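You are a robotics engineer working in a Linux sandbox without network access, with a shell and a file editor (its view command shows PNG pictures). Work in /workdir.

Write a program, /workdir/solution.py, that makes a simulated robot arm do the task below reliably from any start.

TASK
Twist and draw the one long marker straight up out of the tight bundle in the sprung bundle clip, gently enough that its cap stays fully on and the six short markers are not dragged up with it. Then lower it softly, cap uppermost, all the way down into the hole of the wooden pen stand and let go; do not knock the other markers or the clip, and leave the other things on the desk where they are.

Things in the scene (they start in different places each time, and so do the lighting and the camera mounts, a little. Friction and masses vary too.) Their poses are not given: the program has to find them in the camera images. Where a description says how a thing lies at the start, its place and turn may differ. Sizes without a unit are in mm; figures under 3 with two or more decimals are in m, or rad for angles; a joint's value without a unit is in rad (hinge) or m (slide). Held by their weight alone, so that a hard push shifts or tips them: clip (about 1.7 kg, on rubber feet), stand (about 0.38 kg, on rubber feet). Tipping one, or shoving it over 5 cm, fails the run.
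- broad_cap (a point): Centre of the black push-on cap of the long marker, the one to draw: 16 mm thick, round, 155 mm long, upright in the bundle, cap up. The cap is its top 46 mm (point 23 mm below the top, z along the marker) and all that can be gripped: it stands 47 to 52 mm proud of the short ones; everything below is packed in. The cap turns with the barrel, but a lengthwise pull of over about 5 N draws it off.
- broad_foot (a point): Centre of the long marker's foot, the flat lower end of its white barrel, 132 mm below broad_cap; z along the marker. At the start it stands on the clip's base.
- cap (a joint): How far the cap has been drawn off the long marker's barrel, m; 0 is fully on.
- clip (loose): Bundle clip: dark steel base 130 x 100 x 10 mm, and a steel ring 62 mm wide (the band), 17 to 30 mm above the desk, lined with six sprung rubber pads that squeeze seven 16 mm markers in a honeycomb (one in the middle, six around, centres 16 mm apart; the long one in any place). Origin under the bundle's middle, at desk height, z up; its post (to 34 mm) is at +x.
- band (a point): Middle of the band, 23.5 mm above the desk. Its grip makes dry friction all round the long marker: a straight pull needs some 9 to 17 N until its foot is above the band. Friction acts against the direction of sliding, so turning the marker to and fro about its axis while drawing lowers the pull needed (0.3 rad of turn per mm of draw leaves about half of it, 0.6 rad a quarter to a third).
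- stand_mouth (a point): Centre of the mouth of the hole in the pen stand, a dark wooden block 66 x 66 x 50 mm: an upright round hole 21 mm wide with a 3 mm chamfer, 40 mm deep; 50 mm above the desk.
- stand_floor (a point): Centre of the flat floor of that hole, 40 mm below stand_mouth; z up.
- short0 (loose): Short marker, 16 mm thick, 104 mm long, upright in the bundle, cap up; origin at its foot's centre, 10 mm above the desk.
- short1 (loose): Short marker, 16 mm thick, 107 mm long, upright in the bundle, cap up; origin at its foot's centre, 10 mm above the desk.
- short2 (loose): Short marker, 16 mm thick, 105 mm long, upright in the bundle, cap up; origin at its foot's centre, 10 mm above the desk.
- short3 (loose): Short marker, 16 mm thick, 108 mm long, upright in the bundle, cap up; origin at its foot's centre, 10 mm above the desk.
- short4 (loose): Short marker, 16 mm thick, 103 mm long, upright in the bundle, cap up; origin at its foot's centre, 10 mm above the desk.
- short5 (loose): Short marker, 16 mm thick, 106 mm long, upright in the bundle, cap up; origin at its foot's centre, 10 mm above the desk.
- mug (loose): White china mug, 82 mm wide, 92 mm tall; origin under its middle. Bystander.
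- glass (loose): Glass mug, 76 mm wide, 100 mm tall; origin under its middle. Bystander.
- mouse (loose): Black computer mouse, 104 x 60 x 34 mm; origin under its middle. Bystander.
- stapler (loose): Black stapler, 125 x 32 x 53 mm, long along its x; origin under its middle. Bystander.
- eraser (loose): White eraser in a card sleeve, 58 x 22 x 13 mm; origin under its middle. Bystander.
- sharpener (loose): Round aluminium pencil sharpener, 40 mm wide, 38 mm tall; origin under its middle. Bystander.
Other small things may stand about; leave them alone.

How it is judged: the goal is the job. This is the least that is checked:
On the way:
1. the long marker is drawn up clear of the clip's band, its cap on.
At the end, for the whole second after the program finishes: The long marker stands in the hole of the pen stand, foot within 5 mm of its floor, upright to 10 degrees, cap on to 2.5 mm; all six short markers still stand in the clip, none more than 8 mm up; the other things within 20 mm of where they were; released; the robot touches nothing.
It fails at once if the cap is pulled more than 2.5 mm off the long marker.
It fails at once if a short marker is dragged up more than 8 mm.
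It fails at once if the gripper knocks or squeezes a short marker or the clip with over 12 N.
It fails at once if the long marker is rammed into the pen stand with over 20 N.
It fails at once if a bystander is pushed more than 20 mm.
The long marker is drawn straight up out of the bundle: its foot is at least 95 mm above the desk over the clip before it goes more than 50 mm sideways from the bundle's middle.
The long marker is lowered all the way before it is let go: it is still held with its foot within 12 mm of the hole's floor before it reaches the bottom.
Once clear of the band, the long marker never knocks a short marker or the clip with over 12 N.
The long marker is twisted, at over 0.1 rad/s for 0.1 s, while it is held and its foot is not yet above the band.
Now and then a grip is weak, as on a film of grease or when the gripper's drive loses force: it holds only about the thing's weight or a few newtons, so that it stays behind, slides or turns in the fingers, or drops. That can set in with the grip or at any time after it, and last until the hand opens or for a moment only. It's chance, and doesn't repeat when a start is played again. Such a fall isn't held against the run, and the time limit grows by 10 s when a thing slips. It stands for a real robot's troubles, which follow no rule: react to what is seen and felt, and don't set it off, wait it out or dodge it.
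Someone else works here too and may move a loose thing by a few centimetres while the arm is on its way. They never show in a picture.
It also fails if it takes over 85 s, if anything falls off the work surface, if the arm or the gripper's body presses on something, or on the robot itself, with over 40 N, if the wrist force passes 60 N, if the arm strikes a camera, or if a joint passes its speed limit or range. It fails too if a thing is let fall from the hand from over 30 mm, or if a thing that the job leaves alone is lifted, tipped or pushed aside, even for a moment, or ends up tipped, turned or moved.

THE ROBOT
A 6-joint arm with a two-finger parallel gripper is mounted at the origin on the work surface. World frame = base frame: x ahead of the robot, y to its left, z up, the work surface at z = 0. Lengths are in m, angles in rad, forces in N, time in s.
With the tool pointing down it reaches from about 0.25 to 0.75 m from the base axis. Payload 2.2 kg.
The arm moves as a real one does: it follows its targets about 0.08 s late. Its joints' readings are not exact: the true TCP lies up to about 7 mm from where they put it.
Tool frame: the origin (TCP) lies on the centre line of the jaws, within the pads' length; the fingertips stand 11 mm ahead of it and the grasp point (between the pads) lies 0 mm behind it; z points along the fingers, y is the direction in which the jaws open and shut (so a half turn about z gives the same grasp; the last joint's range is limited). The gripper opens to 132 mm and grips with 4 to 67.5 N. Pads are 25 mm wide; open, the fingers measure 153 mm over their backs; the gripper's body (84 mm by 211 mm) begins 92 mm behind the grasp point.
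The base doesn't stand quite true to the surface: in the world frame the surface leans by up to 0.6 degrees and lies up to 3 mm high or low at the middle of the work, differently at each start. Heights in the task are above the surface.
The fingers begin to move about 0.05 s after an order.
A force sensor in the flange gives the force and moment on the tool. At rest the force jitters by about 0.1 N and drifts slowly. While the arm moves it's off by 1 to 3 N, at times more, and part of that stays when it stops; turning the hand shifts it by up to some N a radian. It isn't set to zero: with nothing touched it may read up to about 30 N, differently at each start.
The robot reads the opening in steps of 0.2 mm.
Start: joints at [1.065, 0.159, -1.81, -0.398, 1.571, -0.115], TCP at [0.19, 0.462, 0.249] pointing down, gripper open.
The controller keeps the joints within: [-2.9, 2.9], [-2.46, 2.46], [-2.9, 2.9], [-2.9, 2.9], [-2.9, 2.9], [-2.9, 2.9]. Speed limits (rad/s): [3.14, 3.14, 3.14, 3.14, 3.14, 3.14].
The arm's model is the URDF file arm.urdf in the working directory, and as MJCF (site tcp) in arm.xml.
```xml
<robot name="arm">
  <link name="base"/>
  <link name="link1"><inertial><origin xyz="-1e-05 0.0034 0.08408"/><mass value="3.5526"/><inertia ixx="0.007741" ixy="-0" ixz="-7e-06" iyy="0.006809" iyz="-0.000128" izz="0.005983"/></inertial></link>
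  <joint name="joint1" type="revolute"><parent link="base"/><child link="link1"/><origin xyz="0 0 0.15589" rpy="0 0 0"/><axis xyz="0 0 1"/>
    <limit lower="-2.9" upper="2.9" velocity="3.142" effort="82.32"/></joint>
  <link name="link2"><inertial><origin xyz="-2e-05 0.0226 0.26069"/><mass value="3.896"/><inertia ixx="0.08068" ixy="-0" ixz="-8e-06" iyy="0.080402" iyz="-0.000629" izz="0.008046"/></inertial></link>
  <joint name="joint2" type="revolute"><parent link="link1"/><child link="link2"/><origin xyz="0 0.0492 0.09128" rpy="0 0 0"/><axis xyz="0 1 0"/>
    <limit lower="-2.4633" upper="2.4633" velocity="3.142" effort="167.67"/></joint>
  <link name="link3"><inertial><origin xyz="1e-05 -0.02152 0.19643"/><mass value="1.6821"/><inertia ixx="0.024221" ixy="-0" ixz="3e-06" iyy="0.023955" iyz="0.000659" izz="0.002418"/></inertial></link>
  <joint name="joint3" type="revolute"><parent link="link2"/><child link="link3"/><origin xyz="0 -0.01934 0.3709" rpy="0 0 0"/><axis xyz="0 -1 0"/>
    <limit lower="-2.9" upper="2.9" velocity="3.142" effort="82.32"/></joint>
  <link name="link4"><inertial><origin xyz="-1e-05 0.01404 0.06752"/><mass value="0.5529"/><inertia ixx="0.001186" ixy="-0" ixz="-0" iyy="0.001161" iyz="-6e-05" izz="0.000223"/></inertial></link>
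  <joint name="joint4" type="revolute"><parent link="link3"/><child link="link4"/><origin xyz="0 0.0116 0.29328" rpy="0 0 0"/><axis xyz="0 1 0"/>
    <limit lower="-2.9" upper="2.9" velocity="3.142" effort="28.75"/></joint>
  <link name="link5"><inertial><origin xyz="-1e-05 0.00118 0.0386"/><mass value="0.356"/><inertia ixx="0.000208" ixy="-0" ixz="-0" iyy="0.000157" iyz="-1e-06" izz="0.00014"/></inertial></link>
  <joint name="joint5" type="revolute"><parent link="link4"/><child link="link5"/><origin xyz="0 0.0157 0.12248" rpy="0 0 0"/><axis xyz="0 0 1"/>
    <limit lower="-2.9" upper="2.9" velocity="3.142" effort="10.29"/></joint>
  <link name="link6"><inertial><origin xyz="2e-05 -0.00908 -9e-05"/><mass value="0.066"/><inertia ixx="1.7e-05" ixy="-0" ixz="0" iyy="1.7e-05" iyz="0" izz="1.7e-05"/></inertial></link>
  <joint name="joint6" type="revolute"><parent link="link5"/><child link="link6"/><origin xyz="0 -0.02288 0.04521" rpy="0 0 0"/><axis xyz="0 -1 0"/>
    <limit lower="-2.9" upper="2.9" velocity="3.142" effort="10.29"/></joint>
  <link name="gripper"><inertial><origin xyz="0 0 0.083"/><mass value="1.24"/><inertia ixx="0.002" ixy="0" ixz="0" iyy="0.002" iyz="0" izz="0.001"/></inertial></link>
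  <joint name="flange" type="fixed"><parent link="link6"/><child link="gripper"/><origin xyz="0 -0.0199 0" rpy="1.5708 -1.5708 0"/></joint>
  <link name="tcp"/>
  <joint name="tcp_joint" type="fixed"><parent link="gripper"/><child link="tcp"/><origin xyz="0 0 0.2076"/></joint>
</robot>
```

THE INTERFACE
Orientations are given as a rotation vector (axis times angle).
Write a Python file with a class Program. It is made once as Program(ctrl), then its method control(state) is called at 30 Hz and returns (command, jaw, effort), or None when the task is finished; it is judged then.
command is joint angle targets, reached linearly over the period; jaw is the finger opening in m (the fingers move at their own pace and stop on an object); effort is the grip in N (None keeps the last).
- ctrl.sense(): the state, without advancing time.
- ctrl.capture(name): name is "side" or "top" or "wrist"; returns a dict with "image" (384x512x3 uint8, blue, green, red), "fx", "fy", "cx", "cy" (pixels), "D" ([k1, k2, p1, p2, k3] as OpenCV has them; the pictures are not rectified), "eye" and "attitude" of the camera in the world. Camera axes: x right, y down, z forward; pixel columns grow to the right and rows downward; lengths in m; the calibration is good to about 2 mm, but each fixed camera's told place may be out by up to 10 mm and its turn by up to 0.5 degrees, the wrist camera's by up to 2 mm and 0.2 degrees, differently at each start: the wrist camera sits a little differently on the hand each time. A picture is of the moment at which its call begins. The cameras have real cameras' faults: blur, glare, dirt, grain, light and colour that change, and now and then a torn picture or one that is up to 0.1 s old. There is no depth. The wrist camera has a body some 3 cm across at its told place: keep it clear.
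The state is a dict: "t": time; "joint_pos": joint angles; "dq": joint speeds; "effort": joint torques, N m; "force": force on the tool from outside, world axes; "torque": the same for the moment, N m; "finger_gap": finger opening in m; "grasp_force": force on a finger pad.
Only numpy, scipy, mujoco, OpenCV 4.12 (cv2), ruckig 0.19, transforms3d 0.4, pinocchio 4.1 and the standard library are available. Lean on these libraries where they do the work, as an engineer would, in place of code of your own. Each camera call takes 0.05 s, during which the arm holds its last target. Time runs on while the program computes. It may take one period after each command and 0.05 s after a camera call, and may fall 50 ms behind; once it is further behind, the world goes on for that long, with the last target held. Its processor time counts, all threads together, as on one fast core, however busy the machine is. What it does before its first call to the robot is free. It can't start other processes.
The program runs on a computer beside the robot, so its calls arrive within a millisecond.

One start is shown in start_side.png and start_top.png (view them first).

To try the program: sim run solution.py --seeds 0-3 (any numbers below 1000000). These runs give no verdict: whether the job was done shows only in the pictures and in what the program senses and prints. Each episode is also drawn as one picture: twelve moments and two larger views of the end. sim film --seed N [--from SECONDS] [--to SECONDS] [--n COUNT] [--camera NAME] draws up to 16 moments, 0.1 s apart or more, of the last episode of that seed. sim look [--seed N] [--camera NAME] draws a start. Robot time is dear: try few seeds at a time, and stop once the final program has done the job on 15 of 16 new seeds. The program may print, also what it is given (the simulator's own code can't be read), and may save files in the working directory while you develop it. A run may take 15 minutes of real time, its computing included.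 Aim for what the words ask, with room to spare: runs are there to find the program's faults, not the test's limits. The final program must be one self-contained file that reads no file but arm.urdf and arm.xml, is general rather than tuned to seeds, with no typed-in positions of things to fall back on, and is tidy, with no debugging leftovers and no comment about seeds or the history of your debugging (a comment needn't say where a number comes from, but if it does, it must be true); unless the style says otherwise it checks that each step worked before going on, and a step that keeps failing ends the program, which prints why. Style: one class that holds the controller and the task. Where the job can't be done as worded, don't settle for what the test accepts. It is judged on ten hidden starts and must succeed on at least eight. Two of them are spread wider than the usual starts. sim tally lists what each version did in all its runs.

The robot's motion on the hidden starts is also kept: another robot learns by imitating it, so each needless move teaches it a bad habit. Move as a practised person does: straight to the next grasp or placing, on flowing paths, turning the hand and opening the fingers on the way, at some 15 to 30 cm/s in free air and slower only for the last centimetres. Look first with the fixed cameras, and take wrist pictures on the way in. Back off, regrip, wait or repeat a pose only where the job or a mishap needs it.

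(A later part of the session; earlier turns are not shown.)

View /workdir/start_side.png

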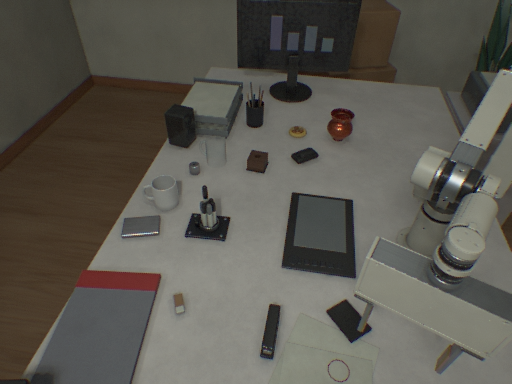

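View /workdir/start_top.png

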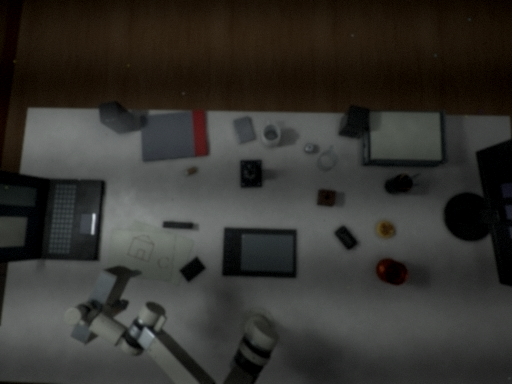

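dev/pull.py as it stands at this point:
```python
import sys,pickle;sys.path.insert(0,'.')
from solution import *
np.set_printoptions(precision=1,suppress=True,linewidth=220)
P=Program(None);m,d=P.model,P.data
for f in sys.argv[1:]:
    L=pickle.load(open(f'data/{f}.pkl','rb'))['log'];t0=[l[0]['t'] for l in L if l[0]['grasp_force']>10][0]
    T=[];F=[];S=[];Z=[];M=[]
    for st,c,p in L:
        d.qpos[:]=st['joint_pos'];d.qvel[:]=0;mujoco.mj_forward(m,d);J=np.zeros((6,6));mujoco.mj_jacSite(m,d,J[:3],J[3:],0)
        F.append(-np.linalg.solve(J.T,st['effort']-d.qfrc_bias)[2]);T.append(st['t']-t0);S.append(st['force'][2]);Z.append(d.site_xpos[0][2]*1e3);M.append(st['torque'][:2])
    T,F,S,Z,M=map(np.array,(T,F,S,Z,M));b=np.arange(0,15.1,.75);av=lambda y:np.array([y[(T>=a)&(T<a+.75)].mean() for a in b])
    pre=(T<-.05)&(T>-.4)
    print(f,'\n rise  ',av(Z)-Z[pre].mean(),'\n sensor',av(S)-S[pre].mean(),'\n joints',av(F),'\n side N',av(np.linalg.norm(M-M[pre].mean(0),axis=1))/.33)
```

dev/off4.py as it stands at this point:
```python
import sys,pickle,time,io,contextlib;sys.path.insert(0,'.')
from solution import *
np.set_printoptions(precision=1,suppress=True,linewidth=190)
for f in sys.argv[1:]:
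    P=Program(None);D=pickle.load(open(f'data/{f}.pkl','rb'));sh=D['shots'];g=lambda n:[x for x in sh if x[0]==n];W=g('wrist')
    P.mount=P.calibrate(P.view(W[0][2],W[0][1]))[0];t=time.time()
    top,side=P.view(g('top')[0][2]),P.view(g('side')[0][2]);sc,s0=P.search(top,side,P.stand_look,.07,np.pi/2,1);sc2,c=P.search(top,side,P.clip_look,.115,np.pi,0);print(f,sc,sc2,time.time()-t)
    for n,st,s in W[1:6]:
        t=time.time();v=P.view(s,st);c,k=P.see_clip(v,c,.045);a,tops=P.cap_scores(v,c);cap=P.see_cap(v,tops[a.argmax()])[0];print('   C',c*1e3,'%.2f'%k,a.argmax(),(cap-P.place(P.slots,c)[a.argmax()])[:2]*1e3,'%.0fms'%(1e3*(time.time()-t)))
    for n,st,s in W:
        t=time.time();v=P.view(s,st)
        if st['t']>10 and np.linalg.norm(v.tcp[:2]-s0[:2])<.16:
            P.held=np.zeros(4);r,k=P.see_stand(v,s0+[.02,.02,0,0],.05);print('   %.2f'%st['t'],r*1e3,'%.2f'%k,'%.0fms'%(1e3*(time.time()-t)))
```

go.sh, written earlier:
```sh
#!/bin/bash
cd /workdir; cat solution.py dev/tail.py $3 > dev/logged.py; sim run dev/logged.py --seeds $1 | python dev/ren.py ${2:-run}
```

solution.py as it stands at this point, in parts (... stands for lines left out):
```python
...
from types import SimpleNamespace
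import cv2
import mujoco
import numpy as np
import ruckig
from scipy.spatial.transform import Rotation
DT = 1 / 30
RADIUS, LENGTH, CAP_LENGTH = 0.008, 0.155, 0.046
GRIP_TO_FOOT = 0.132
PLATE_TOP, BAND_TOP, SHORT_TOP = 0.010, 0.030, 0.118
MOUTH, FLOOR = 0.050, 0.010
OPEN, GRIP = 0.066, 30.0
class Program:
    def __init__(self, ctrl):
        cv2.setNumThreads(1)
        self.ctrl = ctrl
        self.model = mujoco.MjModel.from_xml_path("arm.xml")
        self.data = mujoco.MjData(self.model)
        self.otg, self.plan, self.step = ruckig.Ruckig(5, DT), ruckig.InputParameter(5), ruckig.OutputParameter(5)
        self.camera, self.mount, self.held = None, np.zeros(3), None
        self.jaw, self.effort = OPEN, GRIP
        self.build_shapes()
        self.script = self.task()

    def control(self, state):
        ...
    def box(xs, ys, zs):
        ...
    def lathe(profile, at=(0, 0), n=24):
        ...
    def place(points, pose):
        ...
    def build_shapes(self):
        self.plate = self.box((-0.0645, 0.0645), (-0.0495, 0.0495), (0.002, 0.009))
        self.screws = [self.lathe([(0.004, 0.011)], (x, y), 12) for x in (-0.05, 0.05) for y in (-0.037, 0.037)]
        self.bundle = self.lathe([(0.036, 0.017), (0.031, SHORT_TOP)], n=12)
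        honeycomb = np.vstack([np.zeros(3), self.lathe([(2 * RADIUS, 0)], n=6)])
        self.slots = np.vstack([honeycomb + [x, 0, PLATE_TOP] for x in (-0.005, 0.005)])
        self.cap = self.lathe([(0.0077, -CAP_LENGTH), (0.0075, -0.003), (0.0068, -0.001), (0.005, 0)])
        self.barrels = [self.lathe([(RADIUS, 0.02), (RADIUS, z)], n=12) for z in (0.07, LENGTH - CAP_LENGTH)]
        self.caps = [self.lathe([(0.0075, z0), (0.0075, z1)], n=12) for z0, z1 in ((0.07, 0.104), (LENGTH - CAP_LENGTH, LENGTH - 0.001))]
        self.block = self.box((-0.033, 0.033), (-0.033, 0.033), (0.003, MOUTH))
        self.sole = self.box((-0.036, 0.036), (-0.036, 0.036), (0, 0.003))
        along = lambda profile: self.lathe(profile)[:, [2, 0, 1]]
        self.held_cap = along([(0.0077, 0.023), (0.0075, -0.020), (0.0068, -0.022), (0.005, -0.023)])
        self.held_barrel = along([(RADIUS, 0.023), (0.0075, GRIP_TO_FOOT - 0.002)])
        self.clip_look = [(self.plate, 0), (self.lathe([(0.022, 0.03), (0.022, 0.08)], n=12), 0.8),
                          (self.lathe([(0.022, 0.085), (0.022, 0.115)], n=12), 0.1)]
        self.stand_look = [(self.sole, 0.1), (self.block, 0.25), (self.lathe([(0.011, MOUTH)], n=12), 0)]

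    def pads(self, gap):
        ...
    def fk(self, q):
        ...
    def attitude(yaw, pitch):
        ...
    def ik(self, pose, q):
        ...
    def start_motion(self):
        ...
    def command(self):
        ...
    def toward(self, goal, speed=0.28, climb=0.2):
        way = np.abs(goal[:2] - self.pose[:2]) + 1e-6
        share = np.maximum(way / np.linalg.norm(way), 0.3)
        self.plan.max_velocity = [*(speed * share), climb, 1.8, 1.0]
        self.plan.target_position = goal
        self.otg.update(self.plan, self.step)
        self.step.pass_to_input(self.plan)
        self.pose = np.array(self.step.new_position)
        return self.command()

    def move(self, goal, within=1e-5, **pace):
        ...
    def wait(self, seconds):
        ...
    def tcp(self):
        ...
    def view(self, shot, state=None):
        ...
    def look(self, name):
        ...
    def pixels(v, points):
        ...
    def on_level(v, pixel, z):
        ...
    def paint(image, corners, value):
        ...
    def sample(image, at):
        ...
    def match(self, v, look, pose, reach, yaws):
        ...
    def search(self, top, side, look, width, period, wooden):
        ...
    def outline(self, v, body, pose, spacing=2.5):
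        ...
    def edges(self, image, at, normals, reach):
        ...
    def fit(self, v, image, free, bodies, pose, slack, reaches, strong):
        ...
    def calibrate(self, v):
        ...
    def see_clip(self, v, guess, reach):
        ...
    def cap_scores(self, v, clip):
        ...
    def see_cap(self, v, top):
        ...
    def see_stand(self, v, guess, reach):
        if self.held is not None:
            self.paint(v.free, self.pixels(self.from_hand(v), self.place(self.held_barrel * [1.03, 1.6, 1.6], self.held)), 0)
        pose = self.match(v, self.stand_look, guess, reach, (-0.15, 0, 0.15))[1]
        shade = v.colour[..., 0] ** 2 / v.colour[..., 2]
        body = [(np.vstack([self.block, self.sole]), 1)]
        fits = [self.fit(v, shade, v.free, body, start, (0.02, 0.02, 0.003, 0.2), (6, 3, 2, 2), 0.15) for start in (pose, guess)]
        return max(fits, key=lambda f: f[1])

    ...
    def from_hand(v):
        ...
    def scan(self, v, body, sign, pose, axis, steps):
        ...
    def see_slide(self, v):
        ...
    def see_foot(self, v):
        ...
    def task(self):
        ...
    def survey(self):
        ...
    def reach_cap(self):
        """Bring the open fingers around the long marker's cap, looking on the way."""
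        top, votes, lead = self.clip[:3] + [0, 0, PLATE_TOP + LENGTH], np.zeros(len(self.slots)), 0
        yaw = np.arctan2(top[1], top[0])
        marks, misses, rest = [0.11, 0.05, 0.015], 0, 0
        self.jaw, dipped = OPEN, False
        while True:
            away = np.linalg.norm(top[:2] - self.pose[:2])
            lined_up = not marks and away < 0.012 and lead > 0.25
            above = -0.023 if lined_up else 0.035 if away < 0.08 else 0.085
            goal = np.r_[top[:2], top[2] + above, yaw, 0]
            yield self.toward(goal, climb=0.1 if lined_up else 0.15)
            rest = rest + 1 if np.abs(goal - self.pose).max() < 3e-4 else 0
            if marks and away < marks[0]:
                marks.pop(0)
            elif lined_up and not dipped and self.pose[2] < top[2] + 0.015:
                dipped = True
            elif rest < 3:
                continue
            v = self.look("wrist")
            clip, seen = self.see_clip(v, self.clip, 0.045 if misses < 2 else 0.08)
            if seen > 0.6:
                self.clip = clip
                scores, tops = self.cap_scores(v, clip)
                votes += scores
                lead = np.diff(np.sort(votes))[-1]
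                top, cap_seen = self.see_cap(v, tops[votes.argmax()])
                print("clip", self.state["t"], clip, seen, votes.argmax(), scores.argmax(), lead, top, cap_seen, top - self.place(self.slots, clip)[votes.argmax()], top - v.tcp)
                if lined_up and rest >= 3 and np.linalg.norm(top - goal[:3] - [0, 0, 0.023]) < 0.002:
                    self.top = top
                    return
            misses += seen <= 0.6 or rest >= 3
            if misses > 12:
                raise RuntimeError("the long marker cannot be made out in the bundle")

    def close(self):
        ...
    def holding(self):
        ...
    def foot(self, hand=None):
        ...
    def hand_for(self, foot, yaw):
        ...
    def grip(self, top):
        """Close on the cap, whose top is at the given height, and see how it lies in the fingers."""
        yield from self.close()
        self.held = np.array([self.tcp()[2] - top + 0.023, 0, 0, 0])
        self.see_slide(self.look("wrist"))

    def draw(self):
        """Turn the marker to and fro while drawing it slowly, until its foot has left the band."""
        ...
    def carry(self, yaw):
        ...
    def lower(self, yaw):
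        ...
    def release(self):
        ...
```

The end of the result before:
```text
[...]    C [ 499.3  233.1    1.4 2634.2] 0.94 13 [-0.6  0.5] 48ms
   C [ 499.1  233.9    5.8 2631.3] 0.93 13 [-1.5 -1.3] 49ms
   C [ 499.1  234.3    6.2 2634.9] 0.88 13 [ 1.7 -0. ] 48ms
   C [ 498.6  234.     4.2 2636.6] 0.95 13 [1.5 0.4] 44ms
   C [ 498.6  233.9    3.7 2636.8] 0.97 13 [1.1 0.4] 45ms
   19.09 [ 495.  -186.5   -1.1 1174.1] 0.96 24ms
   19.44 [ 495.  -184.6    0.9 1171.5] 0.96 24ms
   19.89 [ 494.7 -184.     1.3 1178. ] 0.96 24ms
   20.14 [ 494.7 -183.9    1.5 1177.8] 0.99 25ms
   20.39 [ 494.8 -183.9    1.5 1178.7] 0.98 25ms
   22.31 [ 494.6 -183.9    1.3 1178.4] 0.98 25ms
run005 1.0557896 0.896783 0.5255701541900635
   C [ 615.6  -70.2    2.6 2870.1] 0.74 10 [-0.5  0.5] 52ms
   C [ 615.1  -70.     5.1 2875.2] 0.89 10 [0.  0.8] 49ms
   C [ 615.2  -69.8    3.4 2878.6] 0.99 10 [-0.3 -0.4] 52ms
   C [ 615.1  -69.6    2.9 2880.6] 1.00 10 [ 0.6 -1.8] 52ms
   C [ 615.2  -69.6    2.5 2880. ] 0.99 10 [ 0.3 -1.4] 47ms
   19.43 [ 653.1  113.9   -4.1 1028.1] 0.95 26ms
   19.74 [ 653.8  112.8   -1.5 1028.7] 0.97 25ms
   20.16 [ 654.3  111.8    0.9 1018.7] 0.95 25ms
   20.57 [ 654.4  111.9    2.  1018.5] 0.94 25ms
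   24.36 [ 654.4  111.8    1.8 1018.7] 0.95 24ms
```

```bash
cd /workdir; python - <<'E'
s=open('solution.py').read()
s=s.replace("0.15) for start in (pose, guess)]","0.15)\n                for start in (pose, np.r_[pose[:3], guess[3]], guess)]")
open('solution.py','w').write(s)
E
cat > dev/inspect_tail.py <<'E'

_Q = Program
class Program(_Q):
    def task(s):
        yield from super().task()
        for c in (s.stand, s.clip):
            a = np.arctan2(c[1], c[0]); u = np.array([np.cos(a), np.sin(a)])
            yield from s.move(np.r_[s.pose[:2], .25, s.pose[3:]], .01)
            yield from s.move(np.r_[c[:2] - .07 * u, .25, a, -.5], .02)
            yield from s.move(np.r_[c[:2] - .07 * u, .14, a, -1.1])
            yield from s.wait(.3)
            s.look('wrist')
E
dev/go.sh 6-9 run dev/inspect_tail.py | grep -v '  slide\|  foot'; python dev/pull.py run00{6,7,8,9}
```

```text
seed 6: stopped at 30.54 s: joint 4 passed its speed limit (30.54 s, 0.2 s of it while the program computed)
  peaks (forces smoothed over 0.04 s; joint_speed as a share of its limit): {'wrist_N': 7.39, 'joint_speed': 1.11}
  printed:
    survey 0.5706214689265536 [-0.0004 -0.0017  0.0006] 0.931787 [ 0.5731 -0.0967  0.      2.9489] 1.0913631 [0.598  0.1957 0.     0.2927]
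    clip 2.6833 [ 0.5715 -0.101   0.0063  2.9189] 0.884393063583815 10 10 0.8184007987363253 [ 0.5726 -0.1127  0.1713] 0.7884615384615384 [0.0012 0.0024 0.155 ] [ 0.0797 -0.124  -0.0811]
    clip 3.0 [ 0.5718 -0.1005  0.0076  2.9251] 0.8862275449101796 10 10 1.0614143260802247 [ 0.5733 -0.1161  0.1726] 0.42105263157894735 [ 0.0016 -0.0013  0.155 ] [ 0.035  -0.0518 -0.0839]
    clip 3.3833 [ 0.5717 -0.0998  0.0056  2.9284] 0.9673202614379085 10 10 1.3550572911364078 [ 0.5718 -0.1135  0.1706] 0.4594594594594595 [0.0001 0.0006 0.155 ] [ 0.0134 -0.009  -0.0681]
    clip 3.8667 [ 0.5712 -0.0997  0.0052  2.9299] 1.0 10 10 1.4828661385243684 [ 0.5712 -0.1136  0.1702] 0.4166666666666667 [0.     0.0003 0.155 ] [-0.0014 -0.0003 -0.0198]
    clip 4.45 [ 0.5713 -0.0997  0.0051  2.9306] 0.9867549668874173 10 10 1.941012030465827 [ 0.5727 -0.1148  0.1701] 0.42857142857142855 [ 0.0015 -0.0009  0.155 ] [ 0.0019 -0.0013  0.0238]
    stand 20.7667 [0.5943 0.1962 0.0022 0.2858] 0.9333333333333333
    stand 21.0833 [0.5949 0.1955 0.0031 0.2872] 0.9893617021276596
    stand 21.5333 [0.5954 0.1949 0.0049 0.2806] 0.9696969696969697
    stand 21.7833 [0.5954 0.195  0.0062 0.2834] 0.946236559139785
    down 24.7667 [0.0009 0.0002 0.0054] 3.7779422516175556
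    bottom [0.5955 0.195  0.0062 0.2799] 0.875
seed 7: stopped at 27.38 s: joint 4 passed its speed limit (27.38 s, 0.25 s of it while the program computed)
  peaks (forces smoothed over 0.04 s; joint_speed as a share of its limit): {'wrist_N': 6.76, 'joint_speed': 1.1}
  printed:
    survey 0.751412429378531 [-0.0005 -0.0007  0.0002] 0.9273809 [ 0.6333 -0.1172  0.      2.8489] 1.0929666 [0.4892 0.3076 0.     0.3527]
    clip 2.9 [ 0.6294 -0.1231  0.0054  2.7984] 0.7797619047619048 7 7 0.3406110071321127 [ 0.6238 -0.1208  0.1704] 0.4222222222222222 [-0.0009  0.0006  0.155 ] [ 0.0648 -0.0958 -0.0831]
    clip 3.1833 [ 0.6299 -0.1227  0.0084  2.8021] 0.838150289017341 7 7 0.5349313288202886 [ 0.6236 -0.1199  0.1734] 0.41025641025641024 [-0.0016  0.0012  0.155 ] [ 0.0393 -0.0587 -0.0808]
    clip 3.4667 [ 0.6295 -0.1224  0.0065  2.805 ] 0.9545454545454546 7 12 0.5610723223989886 [ 0.6246 -0.1206  0.1715] 0.42857142857142855 [-0.0002  0.0002  0.155 ] [ 0.0181 -0.006  -0.0742]
    clip 4.0167 [ 0.6295 -0.1222  0.0062  2.8084] 0.9862068965517241 7 7 0.7343468339766215 [ 0.6243 -0.1209  0.1712] 0.6444444444444445 [-0.0005 -0.0004  0.155 ] [ 0.0034  0.002  -0.0275]
    clip 4.6 [ 0.6297 -0.1222  0.0055  2.8087] 0.987012987012987 7 7 1.1174721681291722 [ 0.6248 -0.1213  0.1705] 0.6666666666666666 [-0.0001 -0.0008  0.155 ] [ 0.0011 -0.0005  0.0236]
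    stand 21.4167 [0.4868 0.3081 0.0008 0.3888] 0.9339622641509434
    stand 21.7667 [0.4886 0.3068 0.0033 0.3912] 0.9883720930232558
    stand 22.1833 [0.4892 0.3069 0.0051 0.3855] 0.9518072289156626
    stand 22.5 [0.4894 0.3071 0.0059 0.3874] 0.925531914893617
    down 25.0167 [0.0006 0.0002 0.0091] 3.0000693106899945
    bottom [0.4895 0.3073 0.0061 0.3858] 0.9326923076923077
seed 8: stopped at 26.87 s: joint 4 passed its speed limit (26.87 s, 0.21 s of it while the program computed)
  peaks (forces smoothed over 0.04 s; joint_speed as a share of its limit): {'wrist_N': 5.93, 'joint_speed': 1.11}; upsets: ['stand was moved 16 mm at 21.6 s']
  printed:
    survey 0.7586206896551724 [ 0.0005 -0.0006  0.0001] 0.89406943 [0.5626 0.2471 0.     0.3927] 1.1483647346496582 [ 0.5186 -0.2774  0.     -0.1   ]
    clip 1.7917 [0.5635 0.2534 0.0035 0.3371] 0.9388888888888889 6 6 0.6955181065080911 [0.5723 0.2402 0.1685] 0.64 [ 0.0014 -0.0011  0.155 ] [ 0.1231 -0.0752 -0.0829]
    clip 2.1417 [0.5637 0.2535 0.0036 0.3372] 0.9146341463414634 6 6 1.1211816407475697 [0.5702 0.2425 0.1686] 0.358974358974359 [-0.0008  0.0011  0.155 ] [ 0.0587 -0.04   -0.0848]
    clip 2.4583 [0.5634 0.2535 0.0031 0.3394] 0.9930555555555556 6 0 1.3431047977307413 [0.5702 0.2422 0.1681] 0.38461538461538464 [-0.0006  0.0008  0.155 ] [ 0.0087 -0.0136 -0.0633]
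    clip 2.9083 [0.5631 0.2536 0.0032 0.3423] 0.9858156028368794 6 6 1.6964648715720587 [0.5721 0.2414 0.1682] 0.4375 [ 0.0016 -0.0001  0.155 ] [ 0.0028 -0.0016 -0.0211]
    clip 3.4917 [0.5631 0.2537 0.0026 0.3414] 0.9935064935064936 6 6 2.234549155695179 [0.5722 0.242  0.1676] 0.38095238095238093 [0.0016 0.0003 0.155 ] [0.0009 0.0007 0.0234]
    stand 20.575 [ 0.5146 -0.2698 -0.0005 -0.1746] 0.8962264150943396
    stand 20.8583 [ 0.5147 -0.2694 -0.0018 -0.1669] 0.963855421686747
    stand 21.3417 [ 0.5151 -0.2685  0.0005 -0.1592] 1.0
    stand 21.7583 [ 0.5246 -0.2556  0.0024 -0.1593] 0.9711538461538461
    stand 22.175 [ 0.5247 -0.2556  0.0023 -0.1576] 0.9519230769230769
    down 24.4917 [ 0.0007 -0.0004  0.0106] 3.4187224621233057
    bottom [ 0.5247 -0.2554  0.0021 -0.1582] 0.9479166666666666
seed 9: ran (32.41 s, 0.26 s of it while the program computed)
  peaks (forces smoothed over 0.04 s; joint_speed as a share of its limit): {'wrist_N': 6.27, 'joint_speed': 1.07}; upsets: ['stand was moved 22 mm at 21.5 s']
  printed:
    survey 0.7897727272727273 [-0.0001 -0.0021  0.    ] 0.90921485 [ 0.6032 -0.0459  0.      0.3927] 1.0746107 [0.6059 0.2248 0.     0.5854]
    clip 2.6417 [ 0.6015 -0.0634  0.0028  0.3216] 0.7976190476190477 3 3 0.35204907022342247 [ 0.5859 -0.0541  0.1678] 0.3333333333333333 [0.0011 0.0003 0.155 ] [ 0.0581 -0.0972 -0.0854]
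    clip 2.8917 [ 0.6013 -0.063   0.0046  0.3193] 0.7948717948717948 3 2 0.3520059824714532 [ 0.585  -0.054   0.1696] 0.28205128205128205 [ 0.0004 -0.0001  0.155 ] [ 0.0258 -0.054  -0.0846]
    clip 3.1417 [ 0.6003 -0.0622  0.0038  0.3236] 0.9477124183006536 3 3 0.5175378817722578 [ 0.5839 -0.0532  0.1688] 0.4722222222222222 [ 0.0004 -0.      0.155 ] [ 0.0115 -0.0138 -0.0792]
    clip 3.725 [ 0.6003 -0.0616  0.0025  0.3295] 0.98125 3 3 0.8782186899013595 [ 0.584  -0.0511  0.1675] 0.45652173913043476 [0.0005 0.0016 0.155 ] [ 0.0028  0.0037 -0.0244]
    clip 4.3417 [ 0.6003 -0.0616  0.002   0.3301] 0.9832402234636871 3 3 1.7188072652530915 [ 0.584  -0.0519  0.167 ] 0.5555555555555556 [0.0005 0.0007 0.155 ] [ 0.0007 -0.0001  0.0238]
    stand 20.5583 [ 0.6052  0.2148 -0.0009  0.4992] 0.9615384615384616
    stand 20.8083 [ 0.6049  0.225  -0.0023  0.5111] 0.5445544554455446
    stand 21.2917 [ 0.6054  0.2142 -0.0003  0.4991] 1.0
    stand 21.5417 [0.5862 0.2035 0.0003 0.5002] 1.0
    stand 22.025 [0.5859 0.2035 0.0005 0.4977] 0.9891304347826086
    down 24.475 [0.0008 0.0001 0.0092] 3.247579025506262
    bottom [0.5865 0.2038 0.0008 0.4984] 0.9615384615384616
    TAG 4261745
seed 6 drawn, picture: /workdir/pics/film_40_6.png
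seed 7 drawn, picture: /workdir/pics/film_40_7.png
seed 8 drawn, picture: /workdir/pics/film_40_8.png
seed 9 drawn, picture: /workdir/pics/film_40_9.png
4 run
Traceback (most recent call last):
  File "/workdir/dev/pull.py", line 6, in <module>
    L=pickle.load(open(f'data/{f}.pkl','rb'))['log'];t0=[l[0]['t'] for l in L if l[0]['grasp_force']>10][0]
                  ~~~~^^^^^^^^^^^^^^^^^^^^^^
FileNotFoundError: [Errno 2] No such file or directory: 'data/run006.pkl'
```

```bash
cd /workdir; python dev/pull.py run009; cat > dev/insp.py <<'E'
import sys,pickle;sys.path.insert(0,'.')
from solution import *
rows=[]
for f in sys.argv[1:]:
    P=Program(None);D=pickle.load(open(f'data/{f}.pkl','rb'));W=[x for x in D['shots'] if x[0]=='wrist'];P.mount=P.calibrate(P.view(W[0][2],W[0][1]))[0]
    rows.append(np.hstack([cv2.resize(np.clip(255*(s['image'][:300,190:390]/np.percentile(s['image'][:300],98))**.7,0,255).astype(np.uint8),None,fx=2.5,fy=2.5,interpolation=cv2.INTER_CUBIC) for n,st,s in W[-2:]]))
rows+=[rows[0]*0]*(len(rows)%2)
cv2.imwrite('pics/z.png',np.vstack([np.hstack(rows[i:i+2]) for i in range(0,len(rows),2)]))
E
python dev/insp.py run009
```

View /workdir/pics/z.png

```text
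run009 
 rise   [  0.    0.1   0.8   2.5   3.6   4.6   5.4   6.6   7.9   8.8  10.1  11.3  12.4  13.9  15.4  17.1  19.1  21.1  23.5  63.5 138. ] 
 sensor [ 0.6  0.3 -3.9 -2.8 -3.7 -2.  -3.2 -3.4 -2.7 -2.8 -2.9 -2.7 -2.6 -2.8 -2.6 -2.4 -2.3 -1.5 -1.  -1.5 -0.9] 
 joints [  3.  -22.  -33.8 -34.3 -32.9 -31.3 -32.7 -32.5 -31.9 -32.2 -32.2 -32.2 -31.9 -32.1 -32.6 -31.5 -31.3 -31.1 -30.8 -39.3 -16.4] 
 side N [1.3 1.2 2.  1.6 1.3 1.4 1.3 0.5 1.3 1.3 0.8 0.9 1.4 1.  0.8 1.6 1.1 1.  1.1 0.7 0.2]
```

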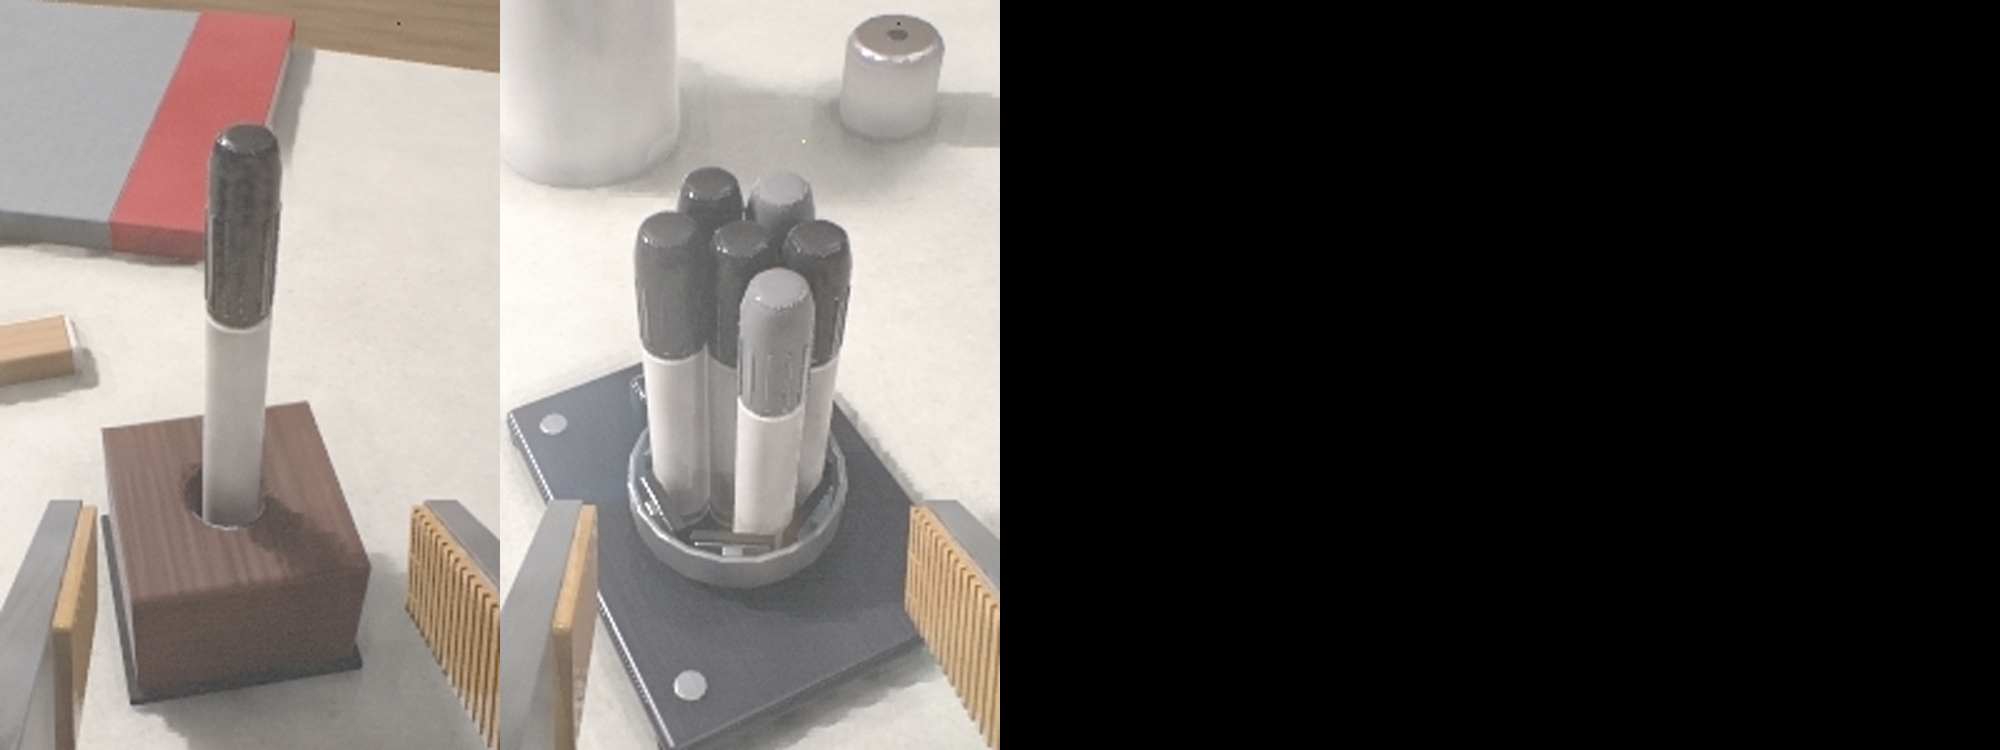

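```bash
cd /workdir; python - <<'E'
s=open('solution.py').read()
s=s.replace("self.otg, self.plan, self.step = ruckig.Ruckig(5, DT), ruckig.InputParameter(5), ruckig.OutputParameter(5)","self.otg, self.plan, self.path = ruckig.Ruckig(5), ruckig.InputParameter(5), ruckig.Trajectory(5)")
s=s.replace('''        self.otg.update(self.plan, self.step)
        self.step.pass_to_input(self.plan)
        self.pose = np.array(self.step.new_position)
''','''        self.otg.calculate(self.plan, self.path)
        haste = np.abs(self.ik(np.array(self.path.at_time(DT)[0]), self.q) - self.q).max() / (2.2 * DT)
        now = self.path.at_time(DT / max(haste, 1))
        self.plan.current_position, self.plan.current_velocity, self.plan.current_acceleration = now
        self.pose = np.array(now[0])
''')
s=s.replace("[(0.0077, -CAP_LENGTH), (0.0075, -0.003), (0.0068, -0.001), (0.005, 0)]","[(0.0078, -CAP_LENGTH), (0.0078, -0.010), (0.0072, -0.004), (0.006, 0)]")
s=s.replace("along([(0.0077, 0.023), (0.0075, -0.020), (0.0068, -0.022), (0.005, -0.023)])","self.cap[:, [2, 0, 1]] * [-1, 1, 1] - [0.023, 0, 0]")
s=s.replace('''                top, cap_seen = self.see_cap(v, tops[votes.argmax()])
''','''                upright = self.place(self.slots + [0, 0, LENGTH], clip)[votes.argmax()]
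                found, cap_seen = self.see_cap(v, tops[votes.argmax()])
                weight = cap_seen ** 2 * (0.2 if marks else 1)
                leans[votes.argmax()] += weight * np.r_[found - upright, 1]
                top = upright + leans[votes.argmax(), :3] / (leans[votes.argmax(), 3] + 0.05)
''').replace("        self.jaw, dipped = OPEN, False\n","        self.jaw, dipped, leans = OPEN, False, np.zeros((len(self.slots), 4))\n").replace("top - self.place(self.slots, clip)[votes.argmax()], top - v.tcp","found - upright, top - v.tcp")
s=s.replace('''        self.held = np.array([self.tcp()[2] - top + 0.023, 0, 0, 0])
        self.see_slide(self.look("wrist"))
''','''        held = np.array([self.tcp()[2] - top + 0.023, 0, 0, 0])
        across, score = self.scan(self.from_hand(self.look("wrist")), self.held_cap, 1, held, 1, np.arange(-0.006, 0.006, 0.0002))
        self.held = across if score > 0.25 else held
        print("gripped", self.held, score)
''')
open('solution.py','w').write(s)
E
cat > dev/drop_tail.py <<'E'

_Q = Program
class Program(_Q):
    def task(s):
        t0 = None
        for c in super().task():
            yield c
            if s.held is not None:
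                f = s.foot()
                if COND(s, f): break
        s.jaw, s.held = OPEN, None
        print('drop at', f, 'stand', s.stand, 'clip', s.clip)
        g = s.pose + [0, 0, 0, 0, 0]; g[2] = .3; g[:2] += np.array(s.plan.current_velocity[:2]) * .3
        for i in range(5):
            for _ in range(15): yield s.toward(g)
            s.look('wrist')
        s.look('top'); s.look('side')
E
(cat dev/drop_tail.py; echo "COND = lambda s, f: f[2] > .07") > dev/dA.py
(cat dev/drop_tail.py; echo "COND = lambda s, f: np.linalg.norm(f[:2] - s.clip[:2]) > .12") > dev/dB.py
dev/go.sh 2-3 dropA dev/dA.py | grep -v '  slide\|  foot\|  clip'; dev/go.sh 5-7 dropB dev/dB.py | grep -v '  slide\|  foot\|  clip'
python - <<'E'
import pickle,cv2,numpy as np
rows=[]
for f in ('dropA002','dropA003','dropB005','dropB006','dropB007'):
    S=pickle.load(open(f'data/{f}.pkl','rb'))['shots']
    rows.append(np.hstack([cv2.resize(S[i][2]['image'],None,fx=.78,fy=.78,interpolation=cv2.INTER_AREA) for i in (-7,-5,-3,-2,-1)]))
cv2.imwrite('pics/z.png',np.vstack(rows))
E
```

View /workdir/pics/z.png

```text
seed 2: ran (22.82 s, 0.25 s of it while the program computed)
  peaks (forces smoothed over 0.04 s; joint_speed as a share of its limit): {'wrist_N': 7.33, 'joint_speed': 0.86}
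  printed:
    survey 0.630057803468208 [ 0.001  -0.0013 -0.0002] 0.9157303 [0.5695 0.1532 0.     2.6489] 1.131748777627945 [ 0.6303 -0.1237  0.      1.0781]
    gripped [-0.0007  0.0002  0.      0.    ] 0.83022857
    drop at [0.5541 0.1447 0.0756] stand [ 0.6303 -0.1237  0.      1.0781] clip [0.5598 0.1435 0.0029 2.6457]
    TAG 4031956
seed 3: ran (23.58 s, 0.25 s of it while the program computed)
  peaks (forces smoothed over 0.04 s; joint_speed as a share of its limit): {'wrist_N': 7.12, 'joint_speed': 0.86}
  printed:
    survey 0.7191011235955056 [-0.0006 -0.001   0.0008] 0.8973446 [ 0.6272 -0.1136  0.      0.1   ] 1.0150805 [ 0.5932  0.2442  0.     -0.26  ]
    gripped [-0.0009  0.0008  0.      0.    ] 0.7884391
    drop at [ 0.6023 -0.1152  0.0746] stand [ 0.5932  0.2442  0.     -0.26  ] clip [ 0.6253 -0.1117  0.0031  0.0961]
    TAG 3784529
seed 2 drawn, picture: /workdir/pics/film_42_2.png
seed 3 drawn, picture: /workdir/pics/film_42_3.png
2 run
seed 5: ran (24.71 s, 0.21 s of it while the program computed)
  peaks (forces smoothed over 0.04 s; joint_speed as a share of its limit): {'wrist_N': 6.36, 'joint_speed': 0.87}
  printed:
    survey 0.7180851063829787 [-0.0015 -0.0018 -0.0008] 0.896783 [ 0.6147 -0.0657  0.      2.8489] 1.0557896 [0.652  0.1143 0.     0.9454]
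    gripped [-0.0006  0.0002  0.      0.    ] 0.8114049
    stand 20.3083 [ 0.653   0.1142 -0.0048  1.0282] 0.9423076923076923
    drop at [0.6399 0.0566 0.1511] stand [ 0.653   0.1142 -0.0048  1.0282] clip [ 0.6152 -0.0696  0.0025  2.8799]
    TAG 3884254
seed 6: ran (24.72 s, 0.24 s of it while the program computed)
  peaks (forces smoothed over 0.04 s; joint_speed as a share of its limit): {'wrist_N': 6.78, 'joint_speed': 0.87}
  printed:
    survey 0.5706214689265536 [-0.0004 -0.0017  0.0006] 0.931787 [ 0.5731 -0.0967  0.      2.9489] 1.0913631 [0.598  0.1957 0.     0.2927]
    gripped [-0.001  0.001  0.     0.   ] 0.6806704
    drop at [0.5849 0.02   0.1544] stand [0.598  0.1957 0.     0.2927] clip [ 0.5712 -0.0997  0.0051  2.9292]
    TAG 4126757
seed 7: ran (5.14 s, 0.28 s of it while the program computed)
  peaks (forces smoothed over 0.04 s; joint_speed as a share of its limit): {'wrist_N': 2.63, 'joint_speed': 0.22}
  printed:
    survey 0.751412429378531 [-0.0005 -0.0007  0.0002] 0.9273809 [ 0.6333 -0.1172  0.      2.8489] 1.0929666 [0.4892 0.3076 0.     0.3527]
    Traceback (most recent call last):
      File "/workdir/dev/logged.py", line 611, in control
        r = super().control(st)
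      File "/workdir/dev/logged.py", line 33, in control
        return next(self.script, None)
      File "/workdir/dev/logged.py", line 626, in task
        for c in super().task():
                 ~~~~~~~~~~~~^^
      File "/workdir/dev/logged.py", line 397, in task
        yield from self.reach_cap()
      File "/workdir/dev/logged.py", line 431, in reach_cap
        yield self.toward(goal, climb=0.1 if lined_up else 0.15)
              ~~~~~~~~~~~^^^^^^^^^^^^^^^^^^^^^^^^^^^^^^^^^^^^^^^
      File "/workdir/dev/logged.py", line 115, in toward
        self.otg.calculate(self.plan, self.path)
        ~~~~~~~~~~~~~~~~~~^^^^^^^^^^^^^^^^^^^^^^
    ruckig.RuckigError: 
    [ruckig] error in step 2 in dof: 1 for t sync: 0.000000 input: 
    inp.current_position = [0.6248393956859386, -0.1218810340804918, 0.2063606031307769, -0.1829690657337898, 0]
    inp.current_velocity = [-5.421010862427522e-20, 7.901198332090005e-13, -2.445425502628908e-19, -3.406212799096882e-18, 0]
    inp.current_acceleration = [0, -4.107357284474291e-11, 1.457955460461464e-18, -2.399807922809371e-16, 0]
    inp.target_position = [0.6248393956859385, -0.121881034080504, 0.206360603130777, -0.1829690657337898, 0]
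    inp.target_velocity = [0, 0, 0, 0, 0]
    inp.target_acceleration = [0, 0, 0, 0, 0]
    inp.max_velocity = [0.1979898975342528, 0.1979898999302139, 0.15, 1.8, 1]
    inp.max_acceleration = [0.7, 0.7, 0.7, 6, 4]
    inp.max_jerk = [5, 5, 7, 60, 30]
    inp.max_position = [inf, inf, inf, inf, inf]
    inp.min_position = [-inf, -inf, -inf, -inf, -inf]
    
    
    TAG 3840868
seed 5 drawn, picture: /workdir/pics/film_45_5.png
seed 6 drawn, picture: /workdir/pics/film_45_6.png
seed 7 drawn, picture: /workdir/pics/film_45_7.png
3 run
Traceback (most recent call last):
  File "<stdin>", line 5, in <module>
IndexError: list index out of range
```

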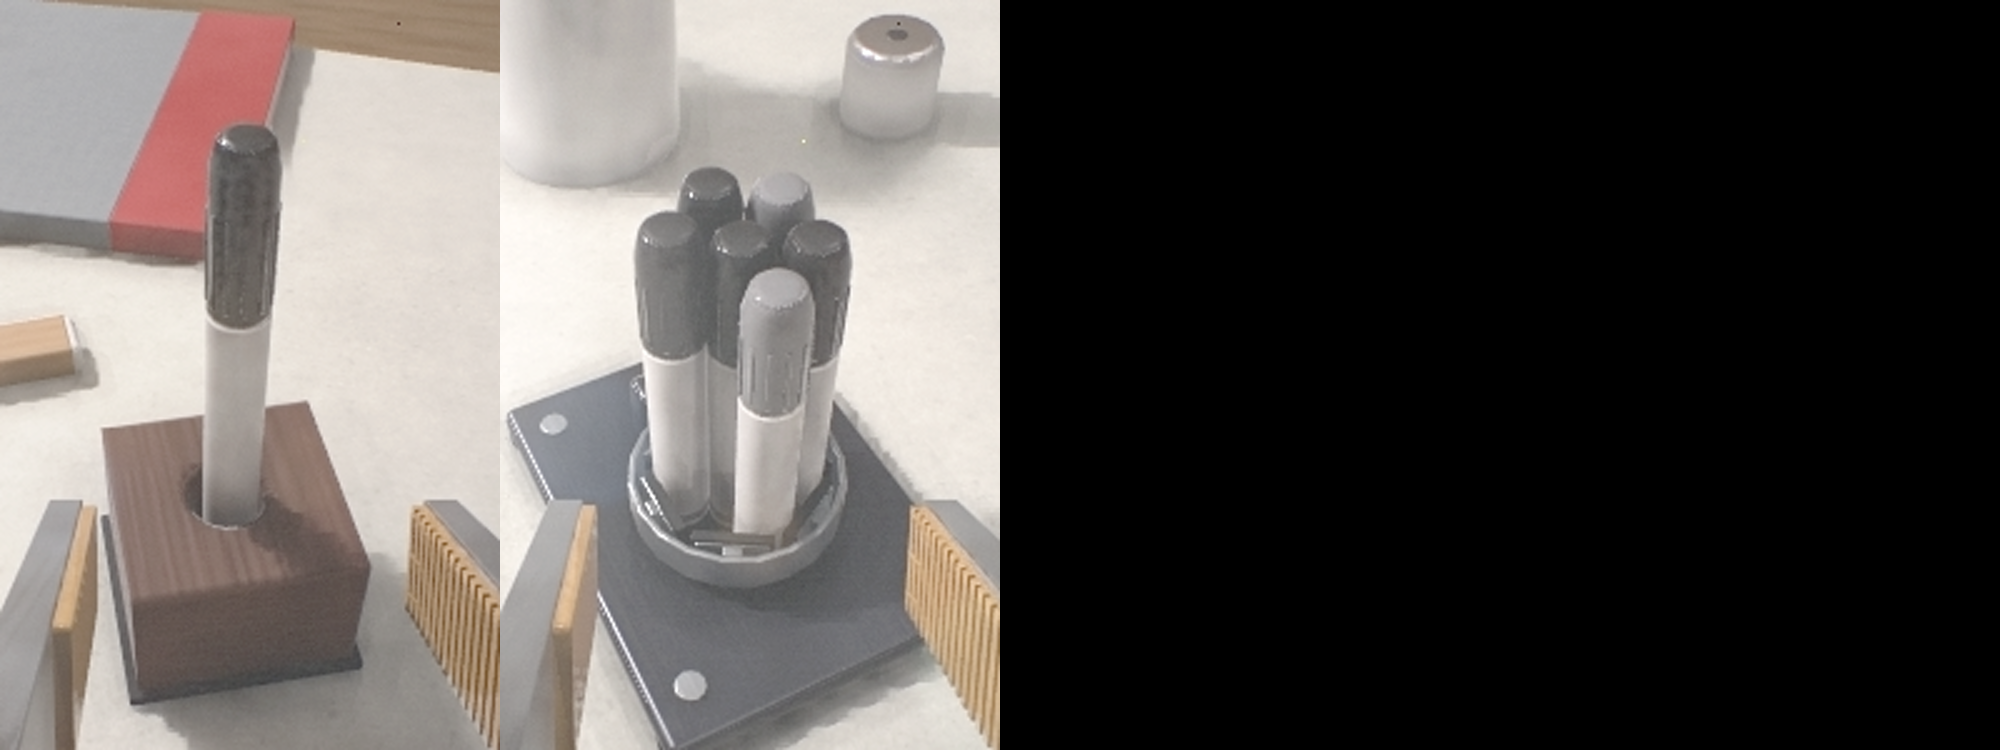

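```bash
cd /workdir; python - <<'E'
import pickle,cv2,numpy as np
rows=[]
for f in ('dropA002','dropA003','dropB005','dropB006','dropB007'):
    S=pickle.load(open(f'data/{f}.pkl','rb'))['shots']
    rows.append(np.hstack([cv2.resize(S[i][2]['image'],None,fx=.78,fy=.78,interpolation=cv2.INTER_AREA) for i in ((-7,-5,-3,-2,-1) if len(S)>12 else (-5,-4,-3,-2,-1))]))
print([(n,s['t']) for n,s,_ in S])
cv2.imwrite('pics/z.png',np.vstack(rows))
E
python dev/off4.py dropB007
```

View /workdir/pics/z.png

```text
[('top', 0.0), ('side', 0.05), ('wrist', 0.1), ('wrist', 2.925), ('wrist', 3.2083), ('wrist', 3.525)]
dropB007 1.0929666 0.9273809 0.38152241706848145
   C [ 632.4 -128.6    2.9 2868.1] 0.39 7 [-2.   2.5] 29ms
   C [ 629.5 -123.     5.  2801.4] 0.74 7 [ 0.7 -2.2] 28ms
   C [ 629.8 -122.4    6.4 2804.4] 0.96 7 [-0.3 -1.4] 27ms
```

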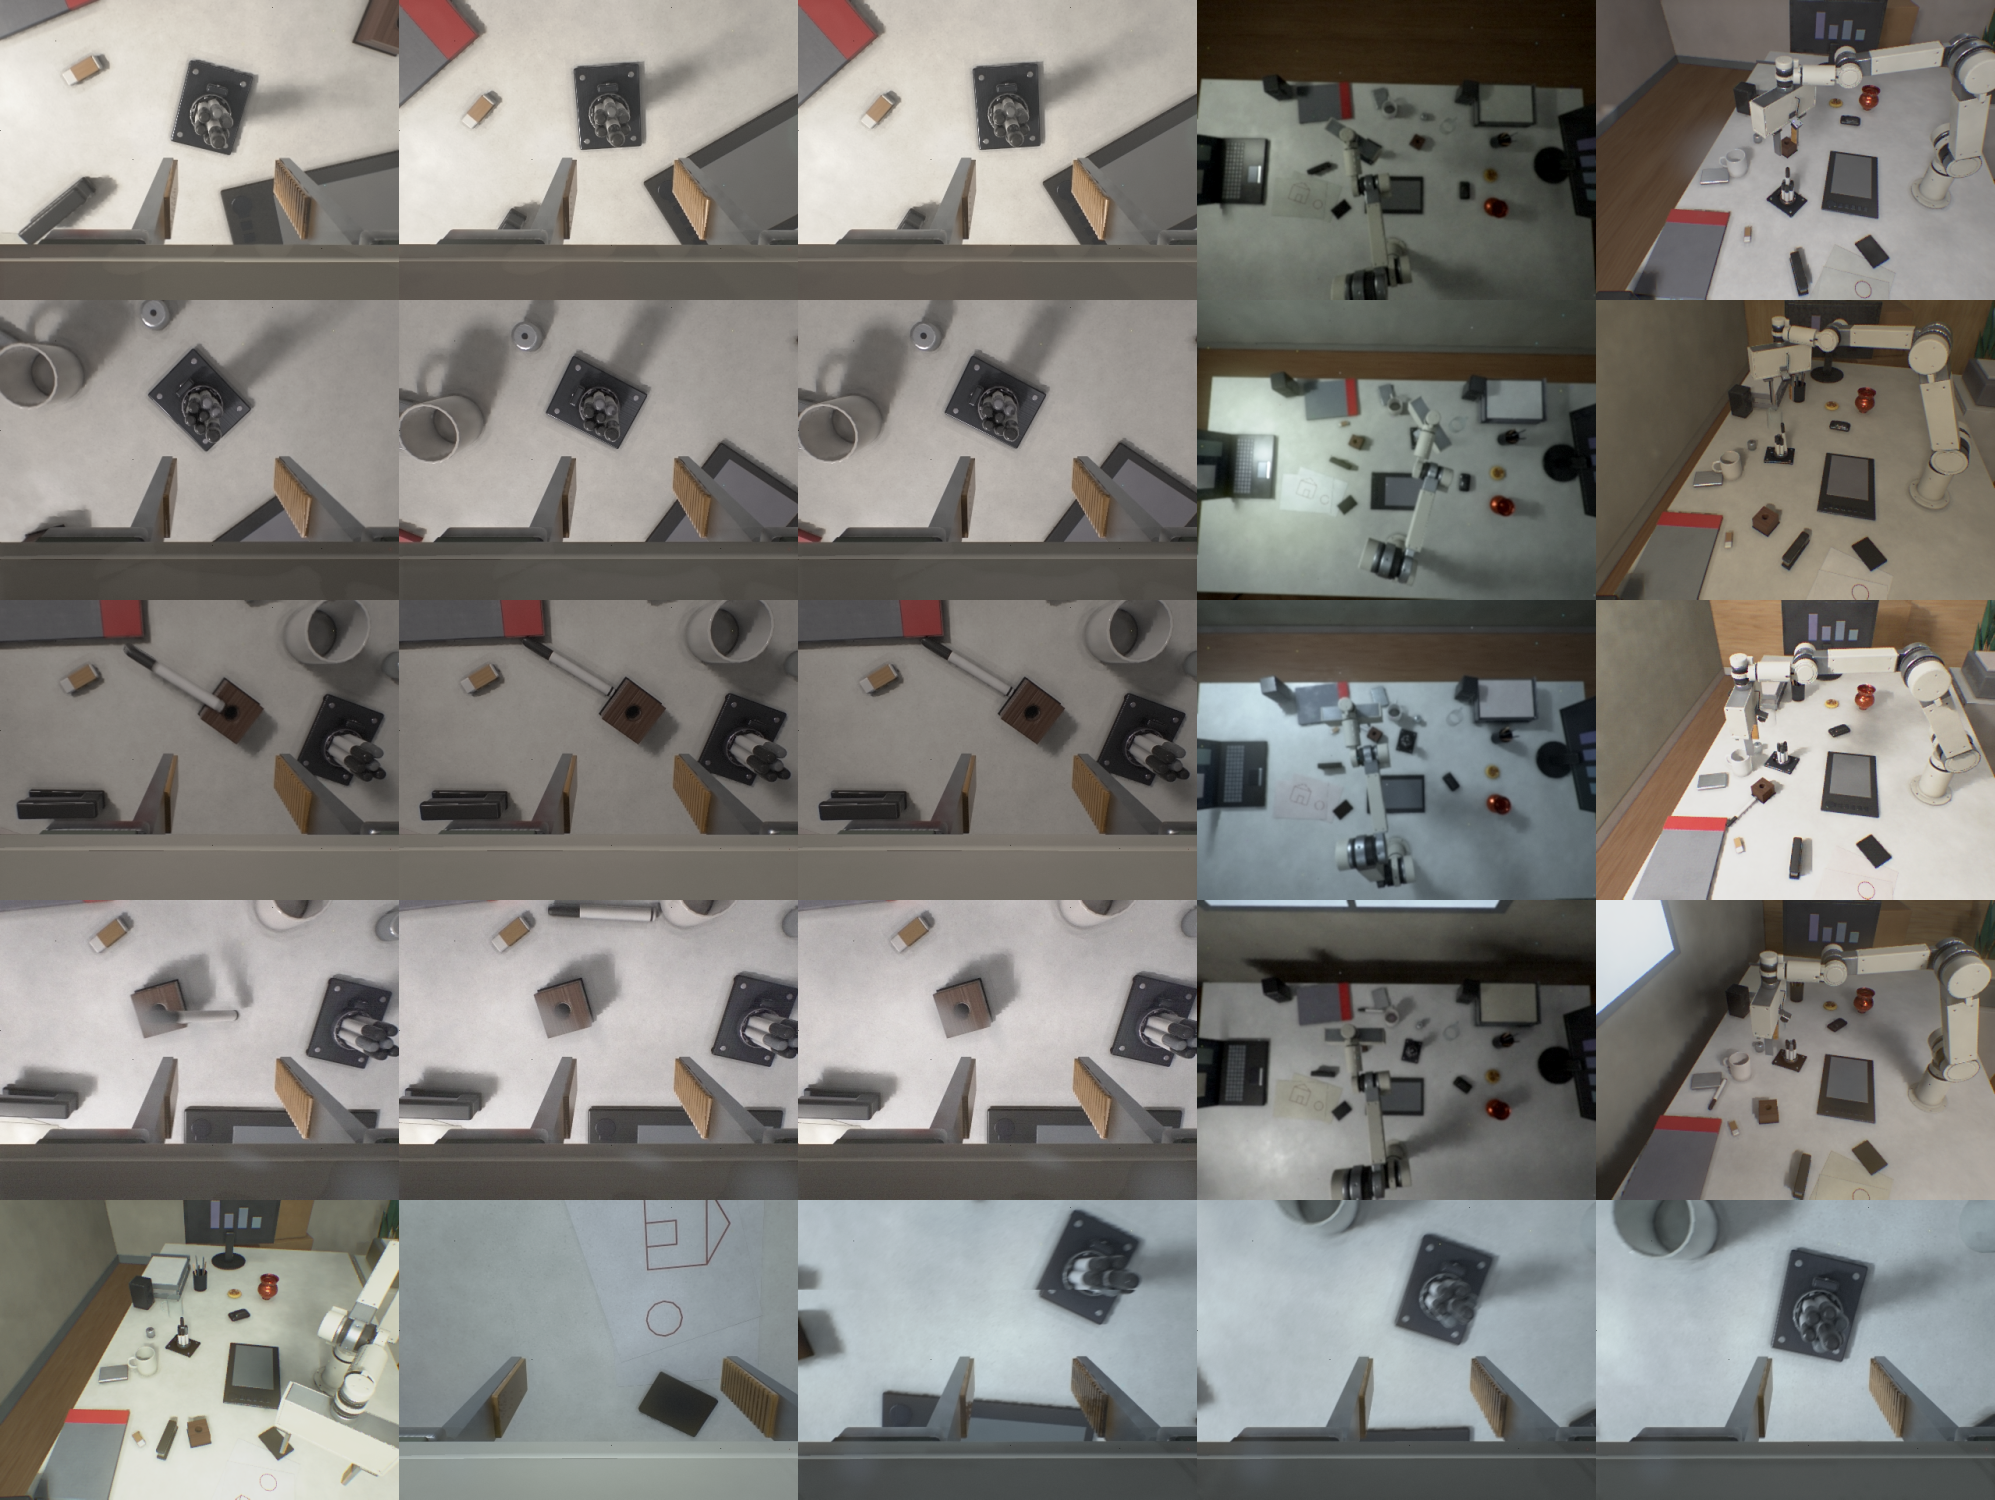

